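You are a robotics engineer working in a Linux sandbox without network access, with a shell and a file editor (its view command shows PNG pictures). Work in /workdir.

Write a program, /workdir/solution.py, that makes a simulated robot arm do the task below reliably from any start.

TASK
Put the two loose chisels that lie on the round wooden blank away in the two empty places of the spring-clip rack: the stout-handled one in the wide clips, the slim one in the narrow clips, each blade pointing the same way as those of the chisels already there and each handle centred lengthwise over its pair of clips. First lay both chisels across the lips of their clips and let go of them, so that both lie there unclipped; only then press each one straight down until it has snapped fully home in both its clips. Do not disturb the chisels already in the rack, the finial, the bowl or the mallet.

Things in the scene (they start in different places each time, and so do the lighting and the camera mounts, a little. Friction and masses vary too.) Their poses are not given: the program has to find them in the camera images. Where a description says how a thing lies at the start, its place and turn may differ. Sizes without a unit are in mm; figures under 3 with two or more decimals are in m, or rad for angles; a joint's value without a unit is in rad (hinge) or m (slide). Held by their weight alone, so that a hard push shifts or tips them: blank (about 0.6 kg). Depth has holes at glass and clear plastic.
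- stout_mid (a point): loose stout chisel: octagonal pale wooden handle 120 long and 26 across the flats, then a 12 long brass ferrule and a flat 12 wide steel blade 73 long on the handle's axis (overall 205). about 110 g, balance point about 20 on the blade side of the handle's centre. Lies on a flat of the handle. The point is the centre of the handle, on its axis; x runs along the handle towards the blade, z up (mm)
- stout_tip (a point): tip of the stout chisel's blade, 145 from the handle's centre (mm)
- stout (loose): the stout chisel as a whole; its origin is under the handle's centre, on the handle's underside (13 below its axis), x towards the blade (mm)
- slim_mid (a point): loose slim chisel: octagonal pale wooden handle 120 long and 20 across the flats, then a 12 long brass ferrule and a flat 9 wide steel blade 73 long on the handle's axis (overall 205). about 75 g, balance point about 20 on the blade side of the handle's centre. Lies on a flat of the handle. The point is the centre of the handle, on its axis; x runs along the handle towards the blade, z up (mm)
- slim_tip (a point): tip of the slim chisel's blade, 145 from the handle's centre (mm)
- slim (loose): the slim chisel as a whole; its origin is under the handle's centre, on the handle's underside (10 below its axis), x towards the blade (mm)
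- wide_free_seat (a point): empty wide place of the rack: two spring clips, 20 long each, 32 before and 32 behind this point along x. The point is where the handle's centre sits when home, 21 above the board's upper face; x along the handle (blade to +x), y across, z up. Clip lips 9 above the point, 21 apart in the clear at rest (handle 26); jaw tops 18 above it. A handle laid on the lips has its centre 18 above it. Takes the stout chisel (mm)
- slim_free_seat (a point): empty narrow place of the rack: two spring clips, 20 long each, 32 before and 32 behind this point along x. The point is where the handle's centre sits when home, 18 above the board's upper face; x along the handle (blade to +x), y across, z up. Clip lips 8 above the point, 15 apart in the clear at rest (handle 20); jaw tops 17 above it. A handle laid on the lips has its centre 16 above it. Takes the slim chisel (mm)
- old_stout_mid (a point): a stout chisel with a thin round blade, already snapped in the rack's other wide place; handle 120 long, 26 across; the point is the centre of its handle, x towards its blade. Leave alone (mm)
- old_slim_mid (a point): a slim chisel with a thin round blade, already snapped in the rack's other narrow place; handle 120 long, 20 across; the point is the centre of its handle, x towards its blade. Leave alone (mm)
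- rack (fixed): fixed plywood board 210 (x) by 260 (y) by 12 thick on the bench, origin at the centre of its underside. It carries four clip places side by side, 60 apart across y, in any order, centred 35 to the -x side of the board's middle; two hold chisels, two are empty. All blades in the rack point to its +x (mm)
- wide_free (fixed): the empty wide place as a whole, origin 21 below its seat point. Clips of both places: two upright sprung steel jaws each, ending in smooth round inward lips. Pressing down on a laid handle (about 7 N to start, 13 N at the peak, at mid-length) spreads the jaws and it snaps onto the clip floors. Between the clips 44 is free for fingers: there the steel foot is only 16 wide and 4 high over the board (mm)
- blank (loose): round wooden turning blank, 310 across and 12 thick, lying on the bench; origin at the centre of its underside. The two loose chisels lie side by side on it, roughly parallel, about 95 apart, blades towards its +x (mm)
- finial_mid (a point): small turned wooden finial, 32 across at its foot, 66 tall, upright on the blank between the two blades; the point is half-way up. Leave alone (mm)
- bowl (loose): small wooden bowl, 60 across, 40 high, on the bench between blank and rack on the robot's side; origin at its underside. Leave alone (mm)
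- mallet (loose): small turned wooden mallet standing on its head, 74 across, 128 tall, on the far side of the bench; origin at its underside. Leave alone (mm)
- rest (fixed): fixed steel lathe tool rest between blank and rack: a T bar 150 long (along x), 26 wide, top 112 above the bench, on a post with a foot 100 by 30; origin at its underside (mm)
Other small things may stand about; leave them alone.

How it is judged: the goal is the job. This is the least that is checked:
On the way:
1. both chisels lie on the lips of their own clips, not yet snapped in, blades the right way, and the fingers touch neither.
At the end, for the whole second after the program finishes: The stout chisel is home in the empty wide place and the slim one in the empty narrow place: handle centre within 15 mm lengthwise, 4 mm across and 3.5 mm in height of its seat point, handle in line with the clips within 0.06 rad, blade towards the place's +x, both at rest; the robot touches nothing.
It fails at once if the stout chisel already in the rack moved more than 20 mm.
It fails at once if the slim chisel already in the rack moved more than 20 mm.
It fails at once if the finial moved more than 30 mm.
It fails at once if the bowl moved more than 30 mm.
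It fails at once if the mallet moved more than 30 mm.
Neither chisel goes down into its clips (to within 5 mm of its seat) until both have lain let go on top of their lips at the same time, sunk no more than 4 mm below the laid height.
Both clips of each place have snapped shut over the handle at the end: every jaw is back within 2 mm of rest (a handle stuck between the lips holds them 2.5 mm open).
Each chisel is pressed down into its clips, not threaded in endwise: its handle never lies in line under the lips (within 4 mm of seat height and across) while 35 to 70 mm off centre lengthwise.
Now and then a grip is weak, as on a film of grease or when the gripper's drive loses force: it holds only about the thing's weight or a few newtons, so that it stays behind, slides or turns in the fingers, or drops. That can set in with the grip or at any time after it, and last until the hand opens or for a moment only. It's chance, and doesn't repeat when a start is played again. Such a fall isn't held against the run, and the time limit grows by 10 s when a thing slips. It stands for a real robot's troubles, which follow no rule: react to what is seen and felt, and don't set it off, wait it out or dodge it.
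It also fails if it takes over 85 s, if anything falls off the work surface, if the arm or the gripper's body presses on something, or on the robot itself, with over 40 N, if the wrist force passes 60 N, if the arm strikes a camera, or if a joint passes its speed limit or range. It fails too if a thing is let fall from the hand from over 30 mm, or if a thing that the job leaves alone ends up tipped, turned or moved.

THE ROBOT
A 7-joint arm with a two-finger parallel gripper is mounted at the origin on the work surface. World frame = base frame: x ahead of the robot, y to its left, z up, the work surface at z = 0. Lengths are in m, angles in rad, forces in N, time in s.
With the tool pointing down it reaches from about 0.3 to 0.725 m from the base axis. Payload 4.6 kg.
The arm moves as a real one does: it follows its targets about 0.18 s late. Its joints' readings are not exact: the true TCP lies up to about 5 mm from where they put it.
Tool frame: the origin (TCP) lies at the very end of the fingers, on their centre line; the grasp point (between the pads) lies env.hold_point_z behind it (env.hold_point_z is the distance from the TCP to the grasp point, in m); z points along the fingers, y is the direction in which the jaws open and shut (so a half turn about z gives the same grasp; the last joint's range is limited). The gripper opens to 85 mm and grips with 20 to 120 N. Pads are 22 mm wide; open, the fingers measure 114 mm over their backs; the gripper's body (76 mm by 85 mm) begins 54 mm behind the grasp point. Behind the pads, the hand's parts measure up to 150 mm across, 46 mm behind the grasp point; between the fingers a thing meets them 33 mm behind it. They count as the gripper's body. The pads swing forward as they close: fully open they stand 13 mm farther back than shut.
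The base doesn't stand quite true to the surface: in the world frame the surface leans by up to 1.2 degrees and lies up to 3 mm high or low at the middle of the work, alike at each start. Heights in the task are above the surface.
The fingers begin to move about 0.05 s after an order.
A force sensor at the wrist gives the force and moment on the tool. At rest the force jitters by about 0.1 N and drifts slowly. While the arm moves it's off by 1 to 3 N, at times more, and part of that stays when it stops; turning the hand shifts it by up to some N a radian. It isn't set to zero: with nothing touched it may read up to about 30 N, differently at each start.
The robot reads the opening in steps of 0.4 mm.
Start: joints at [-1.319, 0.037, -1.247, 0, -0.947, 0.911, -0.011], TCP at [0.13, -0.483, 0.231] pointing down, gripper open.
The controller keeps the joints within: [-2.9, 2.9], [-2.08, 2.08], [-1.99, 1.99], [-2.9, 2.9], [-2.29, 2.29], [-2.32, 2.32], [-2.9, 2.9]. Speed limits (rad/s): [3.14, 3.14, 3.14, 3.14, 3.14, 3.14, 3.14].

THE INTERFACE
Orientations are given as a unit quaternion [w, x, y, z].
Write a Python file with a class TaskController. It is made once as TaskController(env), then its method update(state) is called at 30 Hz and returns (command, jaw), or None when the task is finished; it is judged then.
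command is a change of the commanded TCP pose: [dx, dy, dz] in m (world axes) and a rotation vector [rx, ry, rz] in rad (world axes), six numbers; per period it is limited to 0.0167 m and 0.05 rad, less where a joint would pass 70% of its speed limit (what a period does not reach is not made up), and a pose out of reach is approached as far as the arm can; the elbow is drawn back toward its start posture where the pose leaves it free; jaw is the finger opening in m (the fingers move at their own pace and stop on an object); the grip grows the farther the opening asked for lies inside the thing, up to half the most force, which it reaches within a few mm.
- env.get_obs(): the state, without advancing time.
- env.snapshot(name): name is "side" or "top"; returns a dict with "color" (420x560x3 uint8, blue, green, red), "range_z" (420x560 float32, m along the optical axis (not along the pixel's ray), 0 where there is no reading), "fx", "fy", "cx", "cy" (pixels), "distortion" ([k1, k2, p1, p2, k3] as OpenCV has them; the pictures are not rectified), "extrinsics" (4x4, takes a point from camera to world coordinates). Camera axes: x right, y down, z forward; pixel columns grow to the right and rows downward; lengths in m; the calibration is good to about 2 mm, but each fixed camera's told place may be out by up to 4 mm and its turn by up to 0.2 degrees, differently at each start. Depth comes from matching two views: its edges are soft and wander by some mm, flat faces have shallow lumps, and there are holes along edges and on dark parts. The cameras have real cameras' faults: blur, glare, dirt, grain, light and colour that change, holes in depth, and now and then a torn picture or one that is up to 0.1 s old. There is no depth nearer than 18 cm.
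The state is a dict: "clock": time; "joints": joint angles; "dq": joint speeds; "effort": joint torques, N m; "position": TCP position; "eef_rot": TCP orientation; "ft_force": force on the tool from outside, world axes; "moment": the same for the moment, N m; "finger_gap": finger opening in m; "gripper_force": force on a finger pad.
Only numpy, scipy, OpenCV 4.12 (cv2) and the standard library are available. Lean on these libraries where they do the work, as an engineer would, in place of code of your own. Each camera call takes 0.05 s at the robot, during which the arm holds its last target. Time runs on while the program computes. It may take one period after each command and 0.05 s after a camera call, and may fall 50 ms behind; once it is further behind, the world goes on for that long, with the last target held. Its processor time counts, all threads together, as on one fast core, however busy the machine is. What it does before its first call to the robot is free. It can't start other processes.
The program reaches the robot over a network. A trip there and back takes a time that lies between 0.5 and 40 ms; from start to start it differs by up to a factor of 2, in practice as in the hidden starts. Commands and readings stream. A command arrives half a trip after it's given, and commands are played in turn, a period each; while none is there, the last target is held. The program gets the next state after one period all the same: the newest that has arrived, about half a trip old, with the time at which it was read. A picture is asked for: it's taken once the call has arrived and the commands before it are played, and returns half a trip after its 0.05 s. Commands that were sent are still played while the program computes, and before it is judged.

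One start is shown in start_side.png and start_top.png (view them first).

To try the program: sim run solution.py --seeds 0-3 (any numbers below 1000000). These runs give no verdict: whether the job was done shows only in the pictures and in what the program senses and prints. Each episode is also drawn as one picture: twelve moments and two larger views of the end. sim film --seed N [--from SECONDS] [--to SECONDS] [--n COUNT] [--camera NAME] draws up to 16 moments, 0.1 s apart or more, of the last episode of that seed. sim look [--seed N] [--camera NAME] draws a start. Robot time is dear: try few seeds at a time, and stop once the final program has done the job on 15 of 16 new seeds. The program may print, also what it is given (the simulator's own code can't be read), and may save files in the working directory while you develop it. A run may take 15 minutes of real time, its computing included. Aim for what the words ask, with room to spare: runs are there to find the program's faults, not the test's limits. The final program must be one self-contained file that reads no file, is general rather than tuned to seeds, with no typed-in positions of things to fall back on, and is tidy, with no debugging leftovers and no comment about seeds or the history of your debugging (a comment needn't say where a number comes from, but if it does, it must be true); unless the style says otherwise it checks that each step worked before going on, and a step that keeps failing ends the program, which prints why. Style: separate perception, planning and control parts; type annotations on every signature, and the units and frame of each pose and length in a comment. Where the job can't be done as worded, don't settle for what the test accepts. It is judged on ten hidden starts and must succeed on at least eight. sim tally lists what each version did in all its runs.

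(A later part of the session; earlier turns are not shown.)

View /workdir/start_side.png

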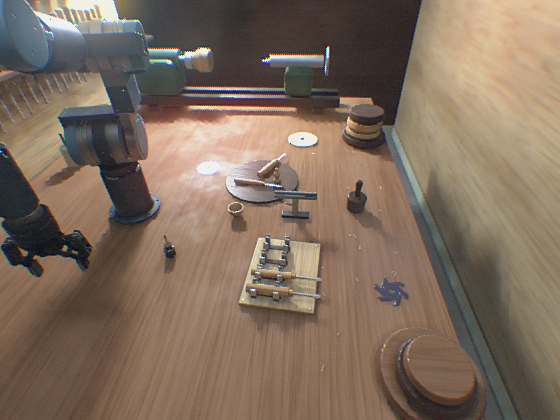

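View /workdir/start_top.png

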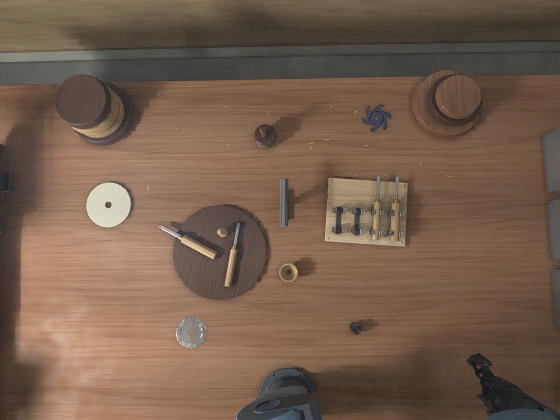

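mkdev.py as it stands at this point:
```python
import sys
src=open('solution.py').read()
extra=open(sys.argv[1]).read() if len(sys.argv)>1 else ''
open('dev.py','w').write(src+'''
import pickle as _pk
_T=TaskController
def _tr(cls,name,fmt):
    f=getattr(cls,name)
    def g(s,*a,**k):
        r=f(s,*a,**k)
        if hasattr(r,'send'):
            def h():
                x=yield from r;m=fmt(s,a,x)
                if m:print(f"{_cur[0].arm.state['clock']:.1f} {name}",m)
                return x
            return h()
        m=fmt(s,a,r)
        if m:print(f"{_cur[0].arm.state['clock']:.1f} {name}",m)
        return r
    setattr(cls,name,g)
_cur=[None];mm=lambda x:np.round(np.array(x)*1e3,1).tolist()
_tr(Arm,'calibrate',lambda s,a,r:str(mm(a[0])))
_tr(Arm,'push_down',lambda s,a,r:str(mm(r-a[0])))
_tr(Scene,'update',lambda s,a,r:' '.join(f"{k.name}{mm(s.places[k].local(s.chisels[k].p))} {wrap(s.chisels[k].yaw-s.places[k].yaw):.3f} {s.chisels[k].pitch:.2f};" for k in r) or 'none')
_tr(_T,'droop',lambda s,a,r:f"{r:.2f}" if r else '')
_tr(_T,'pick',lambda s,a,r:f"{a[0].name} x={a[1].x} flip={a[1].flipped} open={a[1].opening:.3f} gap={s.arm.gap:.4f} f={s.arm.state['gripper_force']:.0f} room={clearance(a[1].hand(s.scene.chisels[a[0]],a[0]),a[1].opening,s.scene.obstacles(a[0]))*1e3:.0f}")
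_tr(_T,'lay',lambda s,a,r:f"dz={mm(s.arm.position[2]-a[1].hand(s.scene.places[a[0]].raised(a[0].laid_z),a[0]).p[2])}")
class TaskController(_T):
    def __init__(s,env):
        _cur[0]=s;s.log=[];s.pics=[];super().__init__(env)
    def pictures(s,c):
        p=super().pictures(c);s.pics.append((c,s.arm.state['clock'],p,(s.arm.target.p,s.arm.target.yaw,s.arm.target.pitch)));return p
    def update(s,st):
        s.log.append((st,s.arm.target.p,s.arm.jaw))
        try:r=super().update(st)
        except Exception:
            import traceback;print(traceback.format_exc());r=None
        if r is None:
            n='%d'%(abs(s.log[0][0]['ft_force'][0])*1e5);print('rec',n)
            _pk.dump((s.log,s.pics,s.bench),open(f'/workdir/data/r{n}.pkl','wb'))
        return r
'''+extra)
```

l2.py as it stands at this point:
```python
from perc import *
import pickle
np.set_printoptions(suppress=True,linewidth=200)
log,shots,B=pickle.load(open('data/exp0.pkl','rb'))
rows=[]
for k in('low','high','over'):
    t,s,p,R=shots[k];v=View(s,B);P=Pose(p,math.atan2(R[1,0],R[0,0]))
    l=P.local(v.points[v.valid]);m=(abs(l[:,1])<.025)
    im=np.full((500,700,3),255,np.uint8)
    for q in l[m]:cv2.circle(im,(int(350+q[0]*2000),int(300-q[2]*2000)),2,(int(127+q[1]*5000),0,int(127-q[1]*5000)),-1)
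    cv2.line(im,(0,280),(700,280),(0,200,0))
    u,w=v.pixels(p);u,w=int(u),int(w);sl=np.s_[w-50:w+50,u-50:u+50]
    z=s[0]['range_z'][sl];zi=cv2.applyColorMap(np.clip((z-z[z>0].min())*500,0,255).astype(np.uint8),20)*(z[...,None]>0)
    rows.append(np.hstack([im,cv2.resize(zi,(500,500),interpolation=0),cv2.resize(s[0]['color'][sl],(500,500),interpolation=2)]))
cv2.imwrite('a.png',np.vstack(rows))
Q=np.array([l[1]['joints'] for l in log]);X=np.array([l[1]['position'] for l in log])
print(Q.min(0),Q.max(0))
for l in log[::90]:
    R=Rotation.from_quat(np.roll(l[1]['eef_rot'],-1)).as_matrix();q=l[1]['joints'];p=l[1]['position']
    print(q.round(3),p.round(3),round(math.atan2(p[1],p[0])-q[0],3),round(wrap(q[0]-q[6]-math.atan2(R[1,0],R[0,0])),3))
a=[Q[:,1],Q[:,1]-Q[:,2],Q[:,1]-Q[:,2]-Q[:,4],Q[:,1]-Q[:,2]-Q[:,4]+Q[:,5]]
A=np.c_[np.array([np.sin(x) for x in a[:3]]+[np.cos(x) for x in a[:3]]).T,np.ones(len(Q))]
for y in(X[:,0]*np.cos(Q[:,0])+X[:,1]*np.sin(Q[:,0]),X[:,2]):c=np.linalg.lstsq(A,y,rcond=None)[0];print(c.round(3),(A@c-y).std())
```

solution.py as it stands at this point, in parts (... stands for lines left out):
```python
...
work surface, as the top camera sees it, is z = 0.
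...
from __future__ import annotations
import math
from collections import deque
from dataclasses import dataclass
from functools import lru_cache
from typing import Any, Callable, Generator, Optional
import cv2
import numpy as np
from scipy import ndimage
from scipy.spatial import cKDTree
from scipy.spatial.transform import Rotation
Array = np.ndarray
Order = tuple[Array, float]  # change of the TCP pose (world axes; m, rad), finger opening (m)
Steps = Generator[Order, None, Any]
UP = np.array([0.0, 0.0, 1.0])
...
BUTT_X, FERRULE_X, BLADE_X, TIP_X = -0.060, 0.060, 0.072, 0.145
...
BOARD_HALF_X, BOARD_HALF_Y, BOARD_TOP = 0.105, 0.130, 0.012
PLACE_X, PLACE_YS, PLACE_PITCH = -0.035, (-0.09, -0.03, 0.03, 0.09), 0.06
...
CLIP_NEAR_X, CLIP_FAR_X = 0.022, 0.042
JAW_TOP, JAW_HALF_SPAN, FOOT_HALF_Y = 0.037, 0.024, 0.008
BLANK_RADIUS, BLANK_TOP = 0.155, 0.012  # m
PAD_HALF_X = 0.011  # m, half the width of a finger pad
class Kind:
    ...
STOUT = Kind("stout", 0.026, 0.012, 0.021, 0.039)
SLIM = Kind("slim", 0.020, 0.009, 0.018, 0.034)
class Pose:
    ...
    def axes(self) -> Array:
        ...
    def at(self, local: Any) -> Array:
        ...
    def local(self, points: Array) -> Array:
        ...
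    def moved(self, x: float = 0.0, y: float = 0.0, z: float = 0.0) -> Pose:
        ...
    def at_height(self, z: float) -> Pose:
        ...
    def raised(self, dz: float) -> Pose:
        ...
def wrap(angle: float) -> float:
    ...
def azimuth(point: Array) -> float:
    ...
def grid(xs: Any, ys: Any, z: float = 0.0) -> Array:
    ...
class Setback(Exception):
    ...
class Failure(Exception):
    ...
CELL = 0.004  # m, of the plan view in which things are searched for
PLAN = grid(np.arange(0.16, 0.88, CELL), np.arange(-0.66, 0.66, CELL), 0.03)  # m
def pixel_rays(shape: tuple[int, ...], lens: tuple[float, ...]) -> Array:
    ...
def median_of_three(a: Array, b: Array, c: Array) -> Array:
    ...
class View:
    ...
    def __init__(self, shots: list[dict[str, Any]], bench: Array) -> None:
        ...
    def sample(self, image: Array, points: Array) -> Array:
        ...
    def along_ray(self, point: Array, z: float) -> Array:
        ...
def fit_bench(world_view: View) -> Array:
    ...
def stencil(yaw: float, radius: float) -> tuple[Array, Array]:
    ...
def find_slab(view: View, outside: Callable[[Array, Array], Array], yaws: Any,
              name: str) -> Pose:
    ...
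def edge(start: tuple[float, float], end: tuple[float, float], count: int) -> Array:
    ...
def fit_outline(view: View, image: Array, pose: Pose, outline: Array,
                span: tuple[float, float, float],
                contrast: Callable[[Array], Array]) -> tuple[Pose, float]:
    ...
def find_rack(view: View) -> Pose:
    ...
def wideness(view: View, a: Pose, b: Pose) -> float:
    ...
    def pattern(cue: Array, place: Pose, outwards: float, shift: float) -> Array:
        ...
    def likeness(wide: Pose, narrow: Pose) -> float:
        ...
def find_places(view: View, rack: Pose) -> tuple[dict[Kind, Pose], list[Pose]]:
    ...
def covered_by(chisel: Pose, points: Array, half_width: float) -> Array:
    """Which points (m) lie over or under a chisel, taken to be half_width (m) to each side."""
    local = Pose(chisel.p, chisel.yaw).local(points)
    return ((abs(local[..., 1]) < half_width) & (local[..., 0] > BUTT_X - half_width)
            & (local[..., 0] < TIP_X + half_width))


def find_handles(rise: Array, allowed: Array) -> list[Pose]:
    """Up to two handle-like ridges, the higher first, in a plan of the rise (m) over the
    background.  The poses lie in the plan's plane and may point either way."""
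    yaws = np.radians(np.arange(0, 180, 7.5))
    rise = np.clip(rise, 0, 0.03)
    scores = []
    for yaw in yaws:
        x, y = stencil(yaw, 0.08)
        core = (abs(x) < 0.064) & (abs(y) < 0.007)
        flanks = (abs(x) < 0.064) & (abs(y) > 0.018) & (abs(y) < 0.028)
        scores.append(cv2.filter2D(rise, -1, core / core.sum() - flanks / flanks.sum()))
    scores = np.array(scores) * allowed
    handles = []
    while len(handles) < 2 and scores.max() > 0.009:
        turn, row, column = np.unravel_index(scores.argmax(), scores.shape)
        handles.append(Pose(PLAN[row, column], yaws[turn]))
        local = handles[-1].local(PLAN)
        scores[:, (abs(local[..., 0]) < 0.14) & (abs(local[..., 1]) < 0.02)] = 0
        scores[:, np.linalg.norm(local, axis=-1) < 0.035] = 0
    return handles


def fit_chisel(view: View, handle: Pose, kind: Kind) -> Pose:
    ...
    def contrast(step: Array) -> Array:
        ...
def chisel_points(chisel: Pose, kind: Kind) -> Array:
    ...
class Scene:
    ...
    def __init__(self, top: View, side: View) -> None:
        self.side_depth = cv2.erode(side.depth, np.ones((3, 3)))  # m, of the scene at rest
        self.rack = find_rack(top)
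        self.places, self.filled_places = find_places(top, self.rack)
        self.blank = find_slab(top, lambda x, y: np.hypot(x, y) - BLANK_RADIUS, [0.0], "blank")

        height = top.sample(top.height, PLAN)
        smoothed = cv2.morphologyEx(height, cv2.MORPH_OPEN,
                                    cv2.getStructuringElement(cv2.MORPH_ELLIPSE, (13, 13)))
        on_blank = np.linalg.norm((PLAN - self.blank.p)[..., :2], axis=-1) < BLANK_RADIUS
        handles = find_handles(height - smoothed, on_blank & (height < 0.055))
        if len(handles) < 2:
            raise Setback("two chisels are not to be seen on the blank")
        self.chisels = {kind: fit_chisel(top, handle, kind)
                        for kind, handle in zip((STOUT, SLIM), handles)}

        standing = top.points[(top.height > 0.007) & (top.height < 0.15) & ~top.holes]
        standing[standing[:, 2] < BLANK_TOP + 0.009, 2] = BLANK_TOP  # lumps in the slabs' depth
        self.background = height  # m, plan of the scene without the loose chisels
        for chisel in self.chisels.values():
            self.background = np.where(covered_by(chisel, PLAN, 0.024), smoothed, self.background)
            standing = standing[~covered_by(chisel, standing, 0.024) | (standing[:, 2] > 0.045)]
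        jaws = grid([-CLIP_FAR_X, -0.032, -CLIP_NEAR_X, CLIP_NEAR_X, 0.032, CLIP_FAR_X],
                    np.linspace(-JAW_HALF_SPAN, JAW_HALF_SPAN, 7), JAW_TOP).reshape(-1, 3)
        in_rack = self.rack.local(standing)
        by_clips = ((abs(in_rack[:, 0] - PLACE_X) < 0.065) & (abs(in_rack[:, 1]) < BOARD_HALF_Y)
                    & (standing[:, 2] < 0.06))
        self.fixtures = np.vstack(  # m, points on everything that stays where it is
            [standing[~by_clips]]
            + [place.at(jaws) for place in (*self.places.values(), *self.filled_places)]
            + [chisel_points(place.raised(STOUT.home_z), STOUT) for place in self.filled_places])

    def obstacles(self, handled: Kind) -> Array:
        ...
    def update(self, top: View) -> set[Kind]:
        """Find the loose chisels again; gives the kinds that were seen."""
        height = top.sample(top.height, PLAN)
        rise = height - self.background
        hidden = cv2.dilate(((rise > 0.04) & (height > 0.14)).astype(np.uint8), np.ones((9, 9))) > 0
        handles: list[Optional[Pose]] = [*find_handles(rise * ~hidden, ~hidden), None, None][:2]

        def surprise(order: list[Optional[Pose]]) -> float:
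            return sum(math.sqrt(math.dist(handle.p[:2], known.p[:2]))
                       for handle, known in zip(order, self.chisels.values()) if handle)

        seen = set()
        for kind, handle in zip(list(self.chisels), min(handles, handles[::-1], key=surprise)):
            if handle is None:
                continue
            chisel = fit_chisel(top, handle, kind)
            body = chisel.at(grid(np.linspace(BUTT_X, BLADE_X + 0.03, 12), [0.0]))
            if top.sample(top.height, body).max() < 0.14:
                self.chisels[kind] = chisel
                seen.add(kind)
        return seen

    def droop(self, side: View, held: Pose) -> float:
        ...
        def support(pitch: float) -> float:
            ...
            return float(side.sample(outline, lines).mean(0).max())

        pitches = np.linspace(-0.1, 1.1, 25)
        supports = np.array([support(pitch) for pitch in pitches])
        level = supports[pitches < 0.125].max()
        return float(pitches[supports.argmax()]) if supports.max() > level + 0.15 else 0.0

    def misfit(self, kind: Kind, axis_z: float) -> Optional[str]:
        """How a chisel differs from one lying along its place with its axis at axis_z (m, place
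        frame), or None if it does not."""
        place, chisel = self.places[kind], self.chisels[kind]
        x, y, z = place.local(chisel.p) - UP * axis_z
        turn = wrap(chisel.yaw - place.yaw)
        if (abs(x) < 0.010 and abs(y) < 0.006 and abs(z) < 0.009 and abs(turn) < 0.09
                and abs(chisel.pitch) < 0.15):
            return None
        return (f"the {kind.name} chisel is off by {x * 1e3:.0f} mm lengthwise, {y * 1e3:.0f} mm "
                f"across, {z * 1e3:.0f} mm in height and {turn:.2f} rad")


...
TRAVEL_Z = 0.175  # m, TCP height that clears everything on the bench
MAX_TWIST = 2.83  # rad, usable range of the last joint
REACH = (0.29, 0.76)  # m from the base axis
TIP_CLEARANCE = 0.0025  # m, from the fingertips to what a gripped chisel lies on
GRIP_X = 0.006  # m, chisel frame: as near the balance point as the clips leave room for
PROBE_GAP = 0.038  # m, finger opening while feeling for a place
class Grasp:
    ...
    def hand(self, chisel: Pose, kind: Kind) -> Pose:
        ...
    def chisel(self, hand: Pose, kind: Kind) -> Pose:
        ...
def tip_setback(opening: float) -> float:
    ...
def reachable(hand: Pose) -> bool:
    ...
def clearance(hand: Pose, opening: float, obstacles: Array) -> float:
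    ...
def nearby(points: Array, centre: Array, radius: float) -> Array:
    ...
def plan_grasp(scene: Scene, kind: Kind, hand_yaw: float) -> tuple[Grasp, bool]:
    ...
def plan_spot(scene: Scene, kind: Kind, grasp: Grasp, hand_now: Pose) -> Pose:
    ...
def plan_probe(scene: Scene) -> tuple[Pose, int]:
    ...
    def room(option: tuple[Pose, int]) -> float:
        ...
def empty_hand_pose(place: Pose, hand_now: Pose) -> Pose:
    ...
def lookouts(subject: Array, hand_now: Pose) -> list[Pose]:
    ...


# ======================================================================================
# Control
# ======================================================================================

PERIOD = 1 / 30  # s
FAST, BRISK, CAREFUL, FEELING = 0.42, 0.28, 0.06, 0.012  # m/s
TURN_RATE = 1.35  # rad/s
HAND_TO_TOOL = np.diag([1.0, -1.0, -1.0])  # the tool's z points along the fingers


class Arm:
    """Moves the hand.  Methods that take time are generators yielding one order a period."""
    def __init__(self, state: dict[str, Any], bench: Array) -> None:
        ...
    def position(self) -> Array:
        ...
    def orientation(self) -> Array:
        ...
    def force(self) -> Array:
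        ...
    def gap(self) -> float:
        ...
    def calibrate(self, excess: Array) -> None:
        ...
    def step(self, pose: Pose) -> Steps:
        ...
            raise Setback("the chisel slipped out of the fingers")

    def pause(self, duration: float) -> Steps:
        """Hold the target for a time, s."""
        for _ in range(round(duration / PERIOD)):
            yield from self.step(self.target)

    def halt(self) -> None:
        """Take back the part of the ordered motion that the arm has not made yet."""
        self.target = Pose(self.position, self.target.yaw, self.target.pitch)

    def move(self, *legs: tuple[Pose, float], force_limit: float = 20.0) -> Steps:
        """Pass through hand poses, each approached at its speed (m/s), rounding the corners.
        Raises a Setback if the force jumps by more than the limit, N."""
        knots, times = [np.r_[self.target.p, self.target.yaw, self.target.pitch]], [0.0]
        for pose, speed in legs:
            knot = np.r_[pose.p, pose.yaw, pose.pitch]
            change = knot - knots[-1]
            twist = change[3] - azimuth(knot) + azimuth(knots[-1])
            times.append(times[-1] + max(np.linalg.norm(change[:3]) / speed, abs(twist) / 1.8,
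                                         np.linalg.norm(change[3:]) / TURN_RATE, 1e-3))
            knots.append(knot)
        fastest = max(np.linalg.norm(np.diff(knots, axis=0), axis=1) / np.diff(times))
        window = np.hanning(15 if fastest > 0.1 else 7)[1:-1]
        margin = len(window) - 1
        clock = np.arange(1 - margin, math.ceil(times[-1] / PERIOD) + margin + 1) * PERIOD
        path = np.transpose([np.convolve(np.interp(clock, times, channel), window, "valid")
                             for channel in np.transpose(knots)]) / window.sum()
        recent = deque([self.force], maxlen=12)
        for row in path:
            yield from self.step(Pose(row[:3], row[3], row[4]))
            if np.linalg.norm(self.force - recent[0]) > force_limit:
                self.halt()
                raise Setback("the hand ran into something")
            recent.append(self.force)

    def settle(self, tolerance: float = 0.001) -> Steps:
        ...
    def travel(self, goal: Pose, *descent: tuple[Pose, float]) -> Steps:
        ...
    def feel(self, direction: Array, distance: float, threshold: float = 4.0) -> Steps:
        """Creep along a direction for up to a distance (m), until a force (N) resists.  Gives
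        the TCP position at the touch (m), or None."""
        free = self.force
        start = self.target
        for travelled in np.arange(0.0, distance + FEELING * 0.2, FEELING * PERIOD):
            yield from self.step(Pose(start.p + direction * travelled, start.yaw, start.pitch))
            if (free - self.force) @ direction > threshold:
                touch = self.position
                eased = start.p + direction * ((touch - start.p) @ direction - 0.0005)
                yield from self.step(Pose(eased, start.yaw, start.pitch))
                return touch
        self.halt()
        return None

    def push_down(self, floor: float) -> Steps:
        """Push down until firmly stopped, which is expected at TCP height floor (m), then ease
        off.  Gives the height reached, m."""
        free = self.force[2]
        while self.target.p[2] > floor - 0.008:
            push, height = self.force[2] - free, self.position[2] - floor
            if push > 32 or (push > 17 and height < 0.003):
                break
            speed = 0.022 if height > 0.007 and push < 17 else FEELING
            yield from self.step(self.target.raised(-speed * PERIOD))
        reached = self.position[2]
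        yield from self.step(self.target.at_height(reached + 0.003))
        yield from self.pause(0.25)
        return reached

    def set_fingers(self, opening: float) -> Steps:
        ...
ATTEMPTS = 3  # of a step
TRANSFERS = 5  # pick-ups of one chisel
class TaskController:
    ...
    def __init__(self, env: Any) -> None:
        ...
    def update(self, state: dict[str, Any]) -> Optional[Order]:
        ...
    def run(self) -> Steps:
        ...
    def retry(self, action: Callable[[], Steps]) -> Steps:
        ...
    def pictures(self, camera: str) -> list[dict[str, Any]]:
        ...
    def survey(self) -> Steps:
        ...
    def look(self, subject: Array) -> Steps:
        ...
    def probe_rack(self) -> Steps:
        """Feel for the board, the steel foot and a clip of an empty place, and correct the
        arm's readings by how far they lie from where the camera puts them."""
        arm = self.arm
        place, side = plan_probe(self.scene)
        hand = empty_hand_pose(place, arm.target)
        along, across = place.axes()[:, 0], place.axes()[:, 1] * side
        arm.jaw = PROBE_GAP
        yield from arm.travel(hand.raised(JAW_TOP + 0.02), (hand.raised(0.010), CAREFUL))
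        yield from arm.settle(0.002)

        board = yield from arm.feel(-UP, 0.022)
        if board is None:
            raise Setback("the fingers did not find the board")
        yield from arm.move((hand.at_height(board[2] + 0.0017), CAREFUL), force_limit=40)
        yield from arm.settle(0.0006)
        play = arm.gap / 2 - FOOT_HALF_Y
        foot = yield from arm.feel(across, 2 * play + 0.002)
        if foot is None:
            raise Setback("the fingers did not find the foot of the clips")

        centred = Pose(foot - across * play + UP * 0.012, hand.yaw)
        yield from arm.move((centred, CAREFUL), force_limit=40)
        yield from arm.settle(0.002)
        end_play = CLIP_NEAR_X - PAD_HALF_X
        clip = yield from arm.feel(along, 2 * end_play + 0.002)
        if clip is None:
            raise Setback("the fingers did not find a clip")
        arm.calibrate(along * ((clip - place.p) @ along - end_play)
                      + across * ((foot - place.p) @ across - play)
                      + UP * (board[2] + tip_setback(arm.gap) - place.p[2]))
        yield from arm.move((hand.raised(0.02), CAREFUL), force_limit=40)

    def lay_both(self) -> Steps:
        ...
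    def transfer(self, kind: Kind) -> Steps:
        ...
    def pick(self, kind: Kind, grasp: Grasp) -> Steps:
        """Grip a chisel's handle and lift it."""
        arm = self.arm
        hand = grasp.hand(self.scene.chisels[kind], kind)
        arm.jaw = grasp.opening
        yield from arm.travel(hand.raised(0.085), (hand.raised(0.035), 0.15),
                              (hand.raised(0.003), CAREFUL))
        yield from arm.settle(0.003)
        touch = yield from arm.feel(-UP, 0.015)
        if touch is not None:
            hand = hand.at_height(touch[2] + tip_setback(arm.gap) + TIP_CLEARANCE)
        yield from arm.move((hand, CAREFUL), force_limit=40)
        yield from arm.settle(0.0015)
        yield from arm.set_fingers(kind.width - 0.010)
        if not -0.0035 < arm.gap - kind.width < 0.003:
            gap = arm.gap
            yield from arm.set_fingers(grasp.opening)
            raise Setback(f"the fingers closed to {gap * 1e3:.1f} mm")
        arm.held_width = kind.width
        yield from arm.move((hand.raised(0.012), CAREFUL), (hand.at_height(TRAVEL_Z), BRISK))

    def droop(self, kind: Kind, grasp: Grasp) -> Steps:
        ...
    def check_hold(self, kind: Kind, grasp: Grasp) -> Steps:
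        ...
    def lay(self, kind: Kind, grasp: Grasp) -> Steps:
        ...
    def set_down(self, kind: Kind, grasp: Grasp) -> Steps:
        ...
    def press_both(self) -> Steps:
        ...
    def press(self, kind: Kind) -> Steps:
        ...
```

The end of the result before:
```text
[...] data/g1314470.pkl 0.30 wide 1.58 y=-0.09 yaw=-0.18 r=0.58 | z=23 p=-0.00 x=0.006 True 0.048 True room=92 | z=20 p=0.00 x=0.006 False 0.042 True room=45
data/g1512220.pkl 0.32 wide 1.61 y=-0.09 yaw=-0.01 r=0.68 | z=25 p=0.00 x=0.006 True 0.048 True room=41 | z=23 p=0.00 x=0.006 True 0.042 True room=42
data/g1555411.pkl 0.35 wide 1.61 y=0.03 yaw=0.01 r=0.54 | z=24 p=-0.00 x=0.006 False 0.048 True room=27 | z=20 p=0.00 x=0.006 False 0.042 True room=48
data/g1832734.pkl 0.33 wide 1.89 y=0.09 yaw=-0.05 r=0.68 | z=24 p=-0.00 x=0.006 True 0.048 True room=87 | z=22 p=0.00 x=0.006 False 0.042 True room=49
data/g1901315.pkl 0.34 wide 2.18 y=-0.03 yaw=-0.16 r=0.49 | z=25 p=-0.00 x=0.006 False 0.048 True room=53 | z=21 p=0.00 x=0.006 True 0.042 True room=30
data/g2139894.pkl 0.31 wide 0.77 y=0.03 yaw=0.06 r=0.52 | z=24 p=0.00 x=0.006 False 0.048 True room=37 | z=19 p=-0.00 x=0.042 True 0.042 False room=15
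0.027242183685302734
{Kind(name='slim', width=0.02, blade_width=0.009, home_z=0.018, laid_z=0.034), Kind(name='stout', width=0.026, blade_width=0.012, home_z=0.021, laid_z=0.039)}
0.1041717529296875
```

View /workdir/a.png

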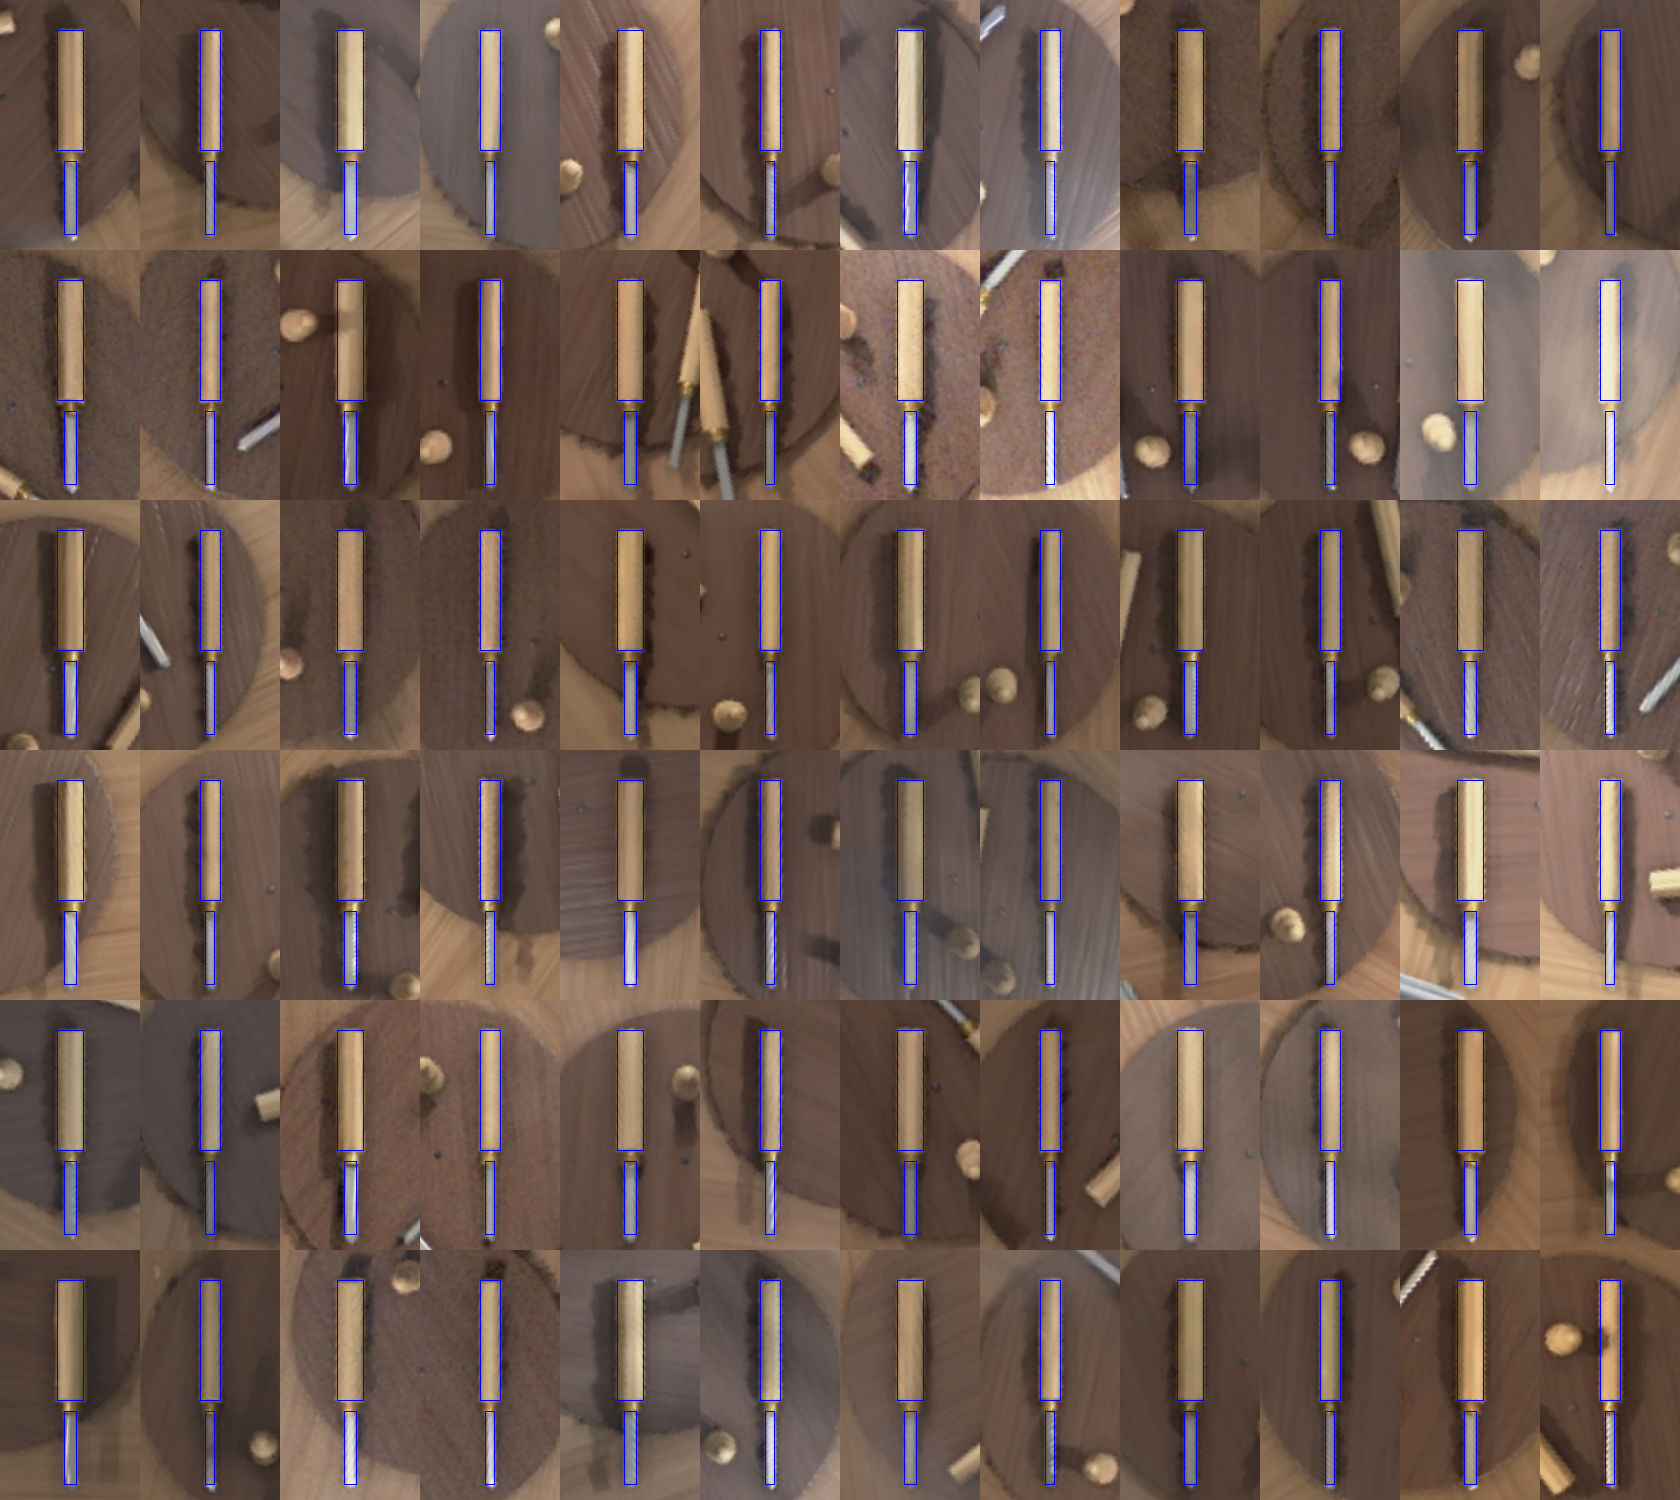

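```bash
cd /workdir; python3 mkdev.py; sim run dev.py --seeds 0-3
```

```text
seed 0: ran (29.38 s, 0.38 s of it while the program computed)
  peaks (forces smoothed over 0.04 s; joint_speed as a share of its limit): {'wrist_N': 20.71, 'joint_speed': 0.42}
  printed:
    Trying again: the fingers did not find a clip.
    Trying again: the fingers did not find a clip.
    Stopped: the fingers did not find a clip, after 3 attempts.
    rec 723676
seed 1: ran (26.7 s, 0.34 s of it while the program computed)
  peaks (forces smoothed over 0.04 s; joint_speed as a share of its limit): {'wrist_N': 21.88, 'joint_speed': 0.26}
  printed:
    Trying again: the fingers did not find a clip.
    Trying again: the fingers did not find a clip.
    Stopped: the fingers did not find a clip, after 3 attempts.
    rec 210781
seed 2: ran (27.42 s, 0.32 s of it while the program computed)
  peaks (forces smoothed over 0.04 s; joint_speed as a share of its limit): {'wrist_N': 25.34, 'joint_speed': 0.38}
  printed:
    Trying again: the fingers did not find a clip.
    Trying again: the fingers did not find a clip.
    Stopped: the fingers did not find a clip, after 3 attempts.
    rec 54030
seed 3: ran (28.18 s, 0.37 s of it while the program computed)
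  peaks (forces smoothed over 0.04 s; joint_speed as a share of its limit): {'wrist_N': 27.74, 'joint_speed': 0.33}
  printed:
    Trying again: the fingers did not find a clip.
    Trying again: the fingers did not find a clip.
    Stopped: the fingers did not find a clip, after 3 attempts.
    rec 658708
seed 0 drawn, picture: /workdir/pics/film_41_0.png
seed 1 drawn, picture: /workdir/pics/film_41_1.png
seed 2 drawn, picture: /workdir/pics/film_41_2.png
seed 3 drawn, picture: /workdir/pics/film_41_3.png
4 run
```

```bash
cd /workdir; cat > l3.py <<'E'
from solution import *
import pickle,sys
np.set_printoptions(suppress=True,linewidth=200)
log,pics,B=pickle.load(open(f'data/r{sys.argv[1]}.pkl','rb'))
s=Scene(View(pics[0][2],B),View(pics[1][2],B));pl,side=plan_probe(s);print(side)
for st,tp,j in log[::int(sys.argv[4])]:
    if float(sys.argv[2])<st['clock']<float(sys.argv[3]):print(round(st['clock'],2),(pl.local(tp)*1e3).round(1),(pl.local((st['position']-B[:3,3])@B[:3,:3])*1e3).round(1),(st['ft_force']-log[0][0]['ft_force']).round(1),round(st['finger_gap'],4),round(st['gripper_force']))
E
python3 l3.py 210781 2.5 11 3
```

```text
1
2.57 [-0.  0. 46.] [-0.6 -0.4 67. ] [ 0.3  0.8 -1.2] 0.038 0
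2.67 [-0.  0. 40.] [-0.4 -0.4 54.5] [0.1 0.6 0.1] 0.038 0
2.77 [-0.  0. 34.] [-0.1 -0.4 46.3] [-0.1  0.6  0.1] 0.038 0
2.87 [-0.  0. 28.] [ 0.  -0.5 39.5] [0.2 0.9 0. ] 0.038 0
2.97 [-0.  0. 22.] [ 0.1 -0.4 33.2] [-0.2  0.6  0.2] 0.038 0
3.07 [-0.   0.  16.3] [ 0.  -0.3 27. ] [-0.1  0.6  0.1] 0.038 0
3.17 [-0.   0.  12.1] [ 0.  -0.3 21. ] [ 0.2  0.6 -0. ] 0.038 0
3.27 [-0.   0.  10.3] [-0.  -0.2 15.8] [ 0.2  0.6 -0.4] 0.038 0
3.37 [-0.  0. 10.] [-0.1 -0.2 12.5] [-0.2  0.7 -0.2] 0.038 0
3.47 [-0.   0.   9.6] [-0.  -0.2 11.1] [0.2 0.6 0.1] 0.038 0
3.57 [-0.   0.   8.4] [ 0.  -0.2 10.4] [ 0.2  0.7 -0.2] 0.038 0
3.67 [-0.   0.   7.2] [ 0.1 -0.3  9.5] [ 0.2  0.8 -0.2] 0.038 0
3.77 [-0.  0.  6.] [ 0.  -0.2  8.4] [ 0.2  1.  -0.5] 0.038 0
3.87 [-0.   0.   4.8] [ 0.  -0.2  7.2] [ 0.   0.9 -0.4] 0.038 0
3.97 [-0.   0.   3.6] [-0.  -0.2  5.9] [ 0.2  0.8 -0.2] 0.038 0
4.07 [-0.   0.   2.4] [-0.  -0.2  4.7] [ 0.2  1.  -0.1] 0.038 0
4.17 [-0.   0.   1.2] [-0.  -0.2  3.5] [ 0.   0.8 -0.2] 0.038 0
4.27 [-0.  0. -0.] [-0.  -0.2  2.3] [ 0.3  0.6 -0. ] 0.038 0
4.37 [-0.   0.  -1.2] [ 0.  -0.2  1.1] [0.1 0.6 0.1] 0.038 0
4.47 [-0.   0.  -2.4] [-0.  -0.2 -0.1] [ 0.   0.6 -0.2] 0.038 0
4.57 [-0.   0.  -3.6] [ 0.  -0.2 -1.3] [ 0.3  0.6 -0.1] 0.038 0
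4.67 [-0.   0.  -4.8] [ 0.  -0.2 -2.5] [ 0.1  0.4 -0.1] 0.038 0
4.77 [-0.  0. -6.] [ 0.  -0.2 -3.7] [0.2 0.8 0. ] 0.038 0
4.87 [-0.   0.  -7.2] [-0.  -0.2 -4.8] [-2.   1.3 18.6] 0.038 10
4.97 [ 0.   0.  -3.9] [ 0.  -0.2 -4.8] [-5.2  2.7 22. ] 0.038 11
5.07 [ 0.   0.  -3.1] [ 0.  -0.2 -4.8] [-4.7  2.5 11.2] 0.038 5
5.17 [ 0.   0.  -3.1] [ 0.  -0.2 -4.7] [-0.5  0.9  1.1] 0.038 0
5.27 [ 0.   0.  -3.1] [-0.  -0.2 -4.3] [0.2 0.8 0.1] 0.038 0
5.37 [ 0.   0.  -3.1] [-0.  -0.1 -3.7] [0.2 0.7 0.3] 0.038 0
5.47 [ 0.   0.4 -3.1] [ 0.  -0.2 -3.3] [0.1 0.6 0.3] 0.038 0
5.57 [ 0.   1.6 -3.1] [ 0.1 -0.1 -3. ] [0.4 0.7 0.3] 0.038 0
5.67 [ 0.   2.8 -3.1] [ 0.3  0.4 -2.3] [0.  0.4 0.2] 0.038 0
5.77 [-0.   4.  -3.1] [ 0.2  1.6 -2.3] [0.  0.5 0.1] 0.038 0
5.87 [-0.   5.2 -3.1] [ 0.1  2.8 -2.5] [0.2 0.4 0.1] 0.038 0
5.97 [-0.   6.4 -3.1] [ 0.   4.1 -2.7] [-0.3  0.6 -0. ] 0.038 0
6.07 [-0.   7.6 -3.1] [ 0.   5.3 -2.7] [0.2 0.4 0.2] 0.038 0
6.17 [ 0.   8.8 -3.1] [-0.   6.5 -2.8] [ 0.   0.4 -0.1] 0.038 0
6.27 [ 0.  10.  -3.1] [-0.   7.7 -2.8] [-0.2  0.7  0. ] 0.038 0
6.37 [ 0.   7.3 -3. ] [ 0.1  8.1 -2.7] [ -2.1 -10.9  -3.5] 0.038 6
6.47 [ 0.   4.8 -0.1] [ 0.   7.9 -2.8] [-1.2 -4.4 -1.7] 0.038 2
6.57 [0.  0.9 4.5] [ 0.   7.  -1.6] [ 0.1  1.2 -0.3] 0.038 0
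6.67 [ 0.  -2.5  8.5] [0.2 4.  1.8] [-0.   0.5  0.3] 0.038 0
6.77 [ 0.  -3.1  9.2] [0.3 0.3 5.9] [0.2 0.2 0.4] 0.038 0
6.87 [ 0.  -3.1  9.2] [ 0.3 -1.9  8.3] [ 0.5  0.8 -0. ] 0.038 0
6.97 [ 0.8 -3.1  9.2] [ 0.2 -2.7  9.1] [0.3 0.7 0.2] 0.038 0
7.07 [ 2.  -3.1  9.2] [ 0.3 -2.9  9.3] [ 0.5  0.6 -0.1] 0.038 0
7.17 [ 3.2 -3.1  9.2] [ 0.7 -3.2  9.3] [ 0.1  0.7 -0.2] 0.038 0
7.27 [ 4.4 -3.1  9.2] [ 2.  -3.4  9.4] [ 0.2  0.3 -0.1] 0.038 0
7.37 [ 5.6 -3.1  9.2] [ 3.3 -3.4  9.4] [-0.1  0.4  0.3] 0.038 0
7.47 [ 6.8 -3.1  9.2] [ 4.6 -3.3  9.4] [0.  0.4 0.2] 0.038 0
7.57 [ 8.  -3.1  9.2] [ 5.9 -3.2  9.4] [-0.2  0.5 -0. ] 0.038 0
7.67 [ 9.2 -3.1  9.2] [ 7.2 -3.2  9.5] [ 0.2  0.2 -0.1] 0.038 0
7.77 [10.4 -3.1  9.2] [ 8.4 -3.2  9.5] [0.3 0.4 0.4] 0.038 0
7.87 [11.6 -3.1  9.2] [ 9.5 -3.3  9.5] [0.1 0.5 0.1] 0.038 0
7.97 [12.8 -3.1  9.2] [10.7 -3.3  9.5] [0.5 0.4 0.2] 0.038 0
8.07 [14.  -3.1  9.2] [11.9 -3.3  9.5] [0.  0.8 0.1] 0.038 0
8.17 [15.2 -3.1  9.2] [13.1 -3.3  9.5] [0.4 0.6 0.1] 0.038 0
8.27 [16.4 -3.1  9.2] [14.3 -3.3  9.5] [-0.1  0.6 -0.1] 0.038 0
8.37 [17.6 -3.1  9.2] [15.5 -3.3  9.5] [-0.1  0.4  0.3] 0.038 0
8.47 [18.8 -3.1  9.2] [16.7 -3.3  9.5] [ 0.   0.5 -0.1] 0.038 0
8.57 [20.  -3.1  9.2] [17.9 -3.3  9.5] [-0.1  0.6 -0. ] 0.038 0
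8.67 [21.2 -3.1  9.2] [19.1 -3.3  9.5] [-0.2  0.7  0. ] 0.038 0
8.77 [22.4 -3.1  9.2] [20.3 -3.3  9.5] [0.2 0.6 0. ] 0.038 0
8.87 [23.6 -3.1  9.2] [21.5 -3.3  9.5] [-0.2  0.5  0.2] 0.038 0
8.97 [24.8 -3.1  9.2] [22.7 -3.3  9.5] [-0.1  0.5 -0.1] 0.038 0
9.07 [26.  -3.1  9.2] [23.9 -3.3  9.5] [ 0.1  0.6 -0.1] 0.038 0
9.17 [23.9 -3.3  9.5] [24.8 -3.4  9.5] [0.3 0.3 0.1] 0.038 0
9.27 [23.9 -3.3  9.5] [24.9 -3.4  9.6] [ 0.2  0.5 -0. ] 0.038 0
9.37 [23.9 -3.3  9.5] [24.9 -3.5 10. ] [0.2 0.4 0.3] 0.038 0
9.47 [23.9 -3.3 10.7] [24.4 -3.4  9.9] [0.2 0.6 0. ] 0.038 0
9.57 [23.9 -3.3 19.1] [24.1 -3.4 10.3] [0.3 0.5 0. ] 0.038 0
9.67 [23.9 -3.3 38.7] [23.5 -3.1 14. ] [ 0.4  0.5 -1.1] 0.038 0
9.77 [23.9 -3.3 65.5] [23.4 -3.2 26.8] [ 0.   0.6 -0.4] 0.038 0
9.87 [23.9 -3.3 93.5] [23.9 -3.5 48.4] [ 0.7  0.5 -0.2] 0.038 0
9.97 [ 23.5  -3.3 121.2] [24.3 -3.8 74.2] [-0.2  0.7 -1.1] 0.038 0
10.07 [ 19.   -2.7 144. ] [ 24.3  -4.  101.4] [1.1 0.5 0. ] 0.038 0
10.17 [  9.6  -1.3 150. ] [ 22.2  -3.8 126.7] [0.6 1.  1.7] 0.038 0
10.27 [  1.9  -0.3 134.9] [ 16.1  -3.  142.5] [1.  0.  2.2] 0.038 0
10.37 [  0.   -0.  108.6] [  8.2  -1.8 141.5] [0.2 0.3 1.9] 0.038 0
10.47 [-0.   0.  82.2] [  3.1  -0.8 125. ] [0.2 0.3 0.9] 0.038 0
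10.57 [-0.   0.  62.1] [  0.6  -0.1 101.9] [ 0.   0.7 -0.7] 0.038 0
10.67 [-0.   0.  50.7] [-0.2  0.1 79.5] [-0.2  0.6 -0.6] 0.038 0
10.77 [-0.   0.  44.1] [-0.6 -0.  62.6] [-0.4  0.9 -0.8] 0.038 0
10.87 [-0.   0.  38.1] [-0.5 -0.3 51.7] [-0.3  0.7 -0.1] 0.038 0
10.97 [-0.   0.  32.1] [-0.3 -0.5 44.1] [0.2 0.8 0.5] 0.038 0
```

```bash
cd /workdir; cat > e2.py <<'E'
exec(open('ed.py').read())
sub('''        centred = Pose(foot - across * play + UP * 0.012, hand.yaw)
        yield from arm.move((centred, CAREFUL), force_limit=40)
''','''        centred = Pose(foot - across * play + UP * 0.012, hand.yaw)
        yield from arm.move((centred, CAREFUL), force_limit=40)
        arm.jaw = SLIM.width  # puts the fingers in line with the jaws
''')
sub('''        if board is None:
            raise Setback("the fingers did not find the board")
''','''        if board is None:
            raise Setback("the fingers did not find the board")
        board_z = board[2] + tip_setback(arm.gap)
''')
sub("UP * (board[2] + tip_setback(arm.gap) - place.p[2])","UP * (board_z - place.p[2])")
sub("(hand.raised(0.010), CAREFUL))","(hand.raised(0.011), CAREFUL))")
sub("arm.feel(-UP, 0.022)","arm.feel(-UP, 0.025)")
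open('solution.py','w').write(s)
E
python3 e2.py; python3 mkdev.py; sim run dev.py --seeds 0-1
```

```text
seed 0: stopped at 27.85 s: the force at the wrist passed 60 N (27.85 s, 0.38 s of it while the program computed)
  peaks (forces smoothed over 0.04 s; joint_speed as a share of its limit): {'wrist_N': 65.22, 'joint_speed': 0.67}
  printed:
    9.6 calibrate [-3.2, 1.8, -3.2]
    16.2 pick stout x=0.006 flip=False open=0.048 gap=0.0244 f=59 room=58
    20.8 lay dz=0.3
    23.1 update stout[82.4, 8.8, 27.1] -2.913 -0.24; slim[74.7, -544.4, 10.4] -0.079 -0.00;
    Picking up again: the stout chisel is off by 82 mm lengthwise, 9 mm across, -12 mm in height and -2.91 rad.
seed 1: stopped at 66.23 s: the program stopped with an error, or used up its computing time (66.23 s, 0.58 s of it while the program computed)
  peaks (forces smoothed over 0.04 s; joint_speed as a share of its limit): {'wrist_N': 24.67, 'joint_speed': 0.54}
  printed:
    Traceback (most recent call last):
      File "/workdir/dev.py", line 1057, in update
        _pk.dump((s.log,s.pics,s.bench),open(f'/workdir/data/r{n}.pkl','wb'))
        ~~~~~~~~^^^^^^^^^^^^^^^^^^^^^^^^^^^^^^^^^^^^^^^^^^^^^^^^^^^^^^^^^^^^^
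    OSError: [Errno 27] File too large
    8.2 calibrate [1.8, -2.8, -3.2]
    14.6 pick stout x=0.006 flip=False open=0.048 gap=0.0244 f=59 room=15
    18.8 lay dz=-0.0
    20.8 update stout[50.2, -2.9, 32.4] -0.058 0.26; slim[39.7, 518.4, 9.1] 3.106 -0.00;
    Picking up again: the stout chisel is off by 50 mm lengthwise, -3 mm across, -7 mm in height and -0.06 rad.
    26.9 pick stout x=0.006 flip=False open=0.048 gap=0.0244 f=59 room=2
    30.1 lay dz=2.8
    32.1 update stout[-52.8, -0.9, 38.6] -0.002 0.00; slim[39.4, 518.3, 9.7] 3.106 -0.00;
    Picking up again: the stout chisel is off by -53 mm lengthwise, -1 mm across, -0 mm in height and -0.00 rad.
    38.2 pick stout x=-0.006 flip=False open=0.048 gap=0.0244 f=60 room=6
    41.5 lay dz=-0.1
    43.5 update stout[51.9, -3.0, 31.8] -0.058 0.26; slim[39.3, 518.4, 9.1] 3.106 -0.00;
    Picking up again: the stout chisel is off by 52 mm lengthwise, -3 mm across, -7 mm in height and -0.06 rad.
    49.6 pick stout x=0.006 flip=False open=0.048 gap=0.0244 f=59 room=4
    52.9 lay dz=1.6
    54.9 update stout[-52.9, -1.1, 37.7] -0.002 0.00; slim[39.3, 518.4, 9.4] 3.106 -0.00;
    Picking up again: the stout chisel is off by -53 mm lengthwise, -1 mm across, -1 mm in height and -0.00 rad.
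    60.9 pick stout x=-0.006 flip=False open=0.048 gap=0.0244 f=64 room=6
    64.1 lay dz=2.0
    66.1 update stout[95.0, 4.1, 22.8] 3.006 -0.22; slim[39.6, 518.4, 9.3] 3.106 -0.00;
    Stopped: after 5 attempts the stout chisel is off by 95 mm lengthwise, 4 mm across, -16 mm in height and 3.01 rad.
    rec 210781
seed 0 drawn, picture: /workdir/pics/film_43_0.png
seed 1 drawn, picture: /workdir/pics/film_43_1.png
2 run
```

```bash
cd /workdir; cat > e3.py <<'E'
exec(open('ed.py').read())
sub("rise = np.clip(rise, 0, 0.03)","rise = np.clip(rise, 0, ceiling)")
sub('''allowed: Array) -> list[Pose]:
    """Up to two handle-like ridges, the higher first, in a plan of the rise (m) over the
    background.  The poses lie in the plan's plane and may point either way."""''','''ceiling: float, allowed: Array) -> list[Pose]:
    """Up to two handle-like ridges, the higher first, in a plan of the rise (m) over the ground,
    cut off at a ceiling (m).  The poses lie in the plan's plane and may point either way."""''')
sub("find_handles(height - smoothed, on_blank","find_handles(height - smoothed, 0.03, on_blank")
sub('''        jaws = grid([-CLIP_FAR_X''','''        self.ground = self.background.copy()  # m, the same without the empty clips
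        for place in self.places.values():
            self.ground[(abs(place.local(PLAN)[..., :2]) < [0.06, 0.034]).all(-1)] = BOARD_TOP
        jaws = grid([-CLIP_FAR_X''')
sub('''        handles: list[Optional[Pose]] = [*find_handles(rise * ~hidden, ~hidden), None, None][:2]
''','''        changed = (cv2.blur(rise, (3, 3)) > 0.008) & ~hidden
        found = find_handles((height - self.ground) * ~hidden, 0.08, changed)
        handles: list[Optional[Pose]] = [*found, None, None][:2]
''')
sub('''    def halt(self) -> None:
        """Take back the part of the ordered motion that the arm has not made yet."""
        self.target = Pose(self.position, self.target.yaw, self.target.pitch)
''','''    def halt(self, recoil: float = 0.0) -> Steps:
        """Take back the part of the ordered motion that the arm has not made yet, and that share
        of it again, which stops the arm sooner."""
        stop = self.position + recoil * (self.position - self.target.p)
        yield from self.step(Pose(stop, self.target.yaw, self.target.pitch))
''')
sub('''                self.halt()
                raise''','''                yield from self.halt(recoil=0.7)
                yield from self.pause(0.2)
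                raise''')
sub('''                eased = start.p + direction * ((touch - start.p) @ direction - 0.0005)
                yield from self.step(Pose(eased, start.yaw, start.pitch))
                return touch
        self.halt()
''','''                yield from self.halt(recoil=0.4)
                return touch
        yield from self.halt()
''')
sub("FAST, BRISK, CAREFUL, FEELING = 0.42, 0.28, 0.06, 0.012","FAST, BRISK, CAREFUL, WARY, FEELING = 0.42, 0.28, 0.06, 0.022, 0.012")
sub("speed = 0.022 if height","speed = WARY if height")
sub('''        yield from arm.travel(hand.raised(0.085), (hand.raised(0.035), 0.15),
                              (hand.raised(0.003), CAREFUL))
        yield from arm.settle(0.003)
''','''        if self.scene.lies_on_blank(kind):
            yield from arm.travel(hand.raised(0.085), (hand.raised(0.035), 0.15),
                                  (hand.raised(0.005), CAREFUL))
        else:
            yield from arm.travel(hand.raised(0.085), (hand.raised(0.04), CAREFUL))
            yield from arm.settle(0.004)
            yield from arm.move((hand.raised(0.005), WARY), force_limit=6)
        yield from arm.settle(0.003)
''')
sub("touch = yield from arm.feel(-UP, 0.015)","touch = yield from arm.feel(-UP, 0.017 if self.scene.lies_on_blank(kind) else 0.005)")
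sub('''    def misfit(''','''    def lies_on_blank(self, kind: Kind) -> bool:
        """Whether a chisel's handle lies flat on the blank."""
        x, y, z = self.blank.local(self.chisels[kind].p)
        return math.hypot(x, y) < BLANK_RADIUS and abs(z - BLANK_TOP - kind.width / 2) < 0.006

    def misfit(''')
open('solution.py','w').write(s)
s=open('mkdev.py').read()
sub("s.pics.append((c,s.arm.state['clock'],p,(s.arm.target.p,s.arm.target.yaw,s.arm.target.pitch)));return p","_pk.dump((c,s.arm.state['clock'],p,(s.arm.target.p,s.arm.target.yaw,s.arm.target.pitch)),open(f'{s.dir}/p{len(s.pics):02d}.pkl','wb'));s.pics.append(0);return p")
sub("s.pics=[];super().__init__(env)","s.pics=[];super().__init__(env);import os,glob;s.dir='/workdir/data/run%d'%(abs(s.arm.state['ft_force'][0])*1e5);os.makedirs(s.dir,exist_ok=True);[os.remove(f) for f in glob.glob(s.dir+'/*')];print(s.dir)")
rep("            n='%d'","        return r\n'''","            _pk.dump((s.log,s.bench),open(f'{s.dir}/log.pkl','wb'))\n")
open('mkdev.py','w').write(s)
E
python3 e3.py; wc -l solution.py; cat > t.py <<'E'
from solution import *
import pickle
log,shots,B=pickle.load(open('data/exp0.pkl','rb'));d=pickle.load(open('data/g5.pkl','rb'))
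s=Scene(View(d['top'][:3],B),View(d['side'][:3],B))
for k in('laid','home'):
    print(s.update(View(shots[k][0],B)));print(s.misfit(STOUT,.039),s.chisels[STOUT].pitch)
E
python3 t.py; python3 mkdev.py; sim run dev.py --seeds 0-1
```

```text
1037 solution.py
{Kind(name='slim', width=0.02, blade_width=0.009, home_z=0.018, laid_z=0.034), Kind(name='stout', width=0.026, blade_width=0.012, home_z=0.021, laid_z=0.039)}
the stout chisel is off by 11 mm lengthwise, -1 mm across, -0 mm in height and 3.13 rad 0.0
{Kind(name='slim', width=0.02, blade_width=0.009, home_z=0.018, laid_z=0.034), Kind(name='stout', width=0.026, blade_width=0.012, home_z=0.021, laid_z=0.039)}
the stout chisel is off by 12 mm lengthwise, -1 mm across, -19 mm in height and 3.13 rad 0.0
seed 0: ran (24.71 s, 0.4 s of it while the program computed)
  peaks (forces smoothed over 0.04 s; joint_speed as a share of its limit): {'wrist_N': 24.55, 'joint_speed': 0.58}
  printed:
    /workdir/data/run723676
    9.6 calibrate [-3.2, 1.8, -3.2]
    16.3 pick stout x=0.006 flip=False open=0.048 gap=0.0244 f=59 room=58
    20.9 lay dz=0.5
    23.2 update slim[-43.0, 143.4, 20.7] -0.307 -0.73; stout[18.7, -0.1, 39.1] 0.051 0.15;
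    Picking up again: the stout chisel is off by 19 mm lengthwise, -0 mm across, 0 mm in height and 0.05 rad.
    Stopped: the stout chisel lies where the hand cannot get at it.
seed 1: ran (65.51 s, 0.71 s of it while the program computed)
  peaks (forces smoothed over 0.04 s; joint_speed as a share of its limit): {'wrist_N': 26.39, 'joint_speed': 0.7}
  printed:
    /workdir/data/run210781
    8.2 calibrate [1.8, -2.8, -3.2]
    14.7 pick stout x=0.006 flip=False open=0.048 gap=0.0244 f=59 room=15
    18.9 lay dz=0.4
    20.9 update stout[-0.7, -1.2, 37.8] 0.001 0.00; slim[138.4, -67.6, 9.6] 3.115 -0.59;
    Setback with the slim chisel: the arm does not reach its target.
    28.4 update stout[-10.3, -1.1, 38.1] -0.002 0.00; slim[39.3, 518.3, 9.6] 3.106 -0.00;
    Picking up again: the stout chisel is off by -10 mm lengthwise, -1 mm across, -1 mm in height and -0.00 rad.
    37.4 pick stout x=0.006 flip=False open=0.048 gap=0.0241 f=64 room=7
    40.0 lay dz=6.4
    42.0 update stout[0.8, -1.6, 36.7] 0.001 0.00; slim[39.2, 518.2, 10.2] 3.106 -0.00;
    Picking up again: the slim chisel is off by 39 mm lengthwise, 518 mm across, -24 mm in height and 3.11 rad.
    47.6 pick slim x=-0.006 flip=True open=0.042 gap=0.0178 f=62 room=12
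    52.7 lay dz=6.2
    54.7 update stout[0.5, -1.1, 38.2] 0.002 0.00; slim[5.4, -1.4, 31.8] -0.001 0.00;
    58.8 push_down -0.4
    62.0 push_down -0.5
    63.9 update stout[0.2, -2.2, 20.0] 0.008 0.00; slim[4.9, -1.6, 16.4] 0.002 0.00;
    Done: both chisels are home.
seed 0 drawn, picture: /workdir/pics/film_45_0.png
seed 1 drawn, picture: /workdir/pics/film_45_1.png
2 run
```

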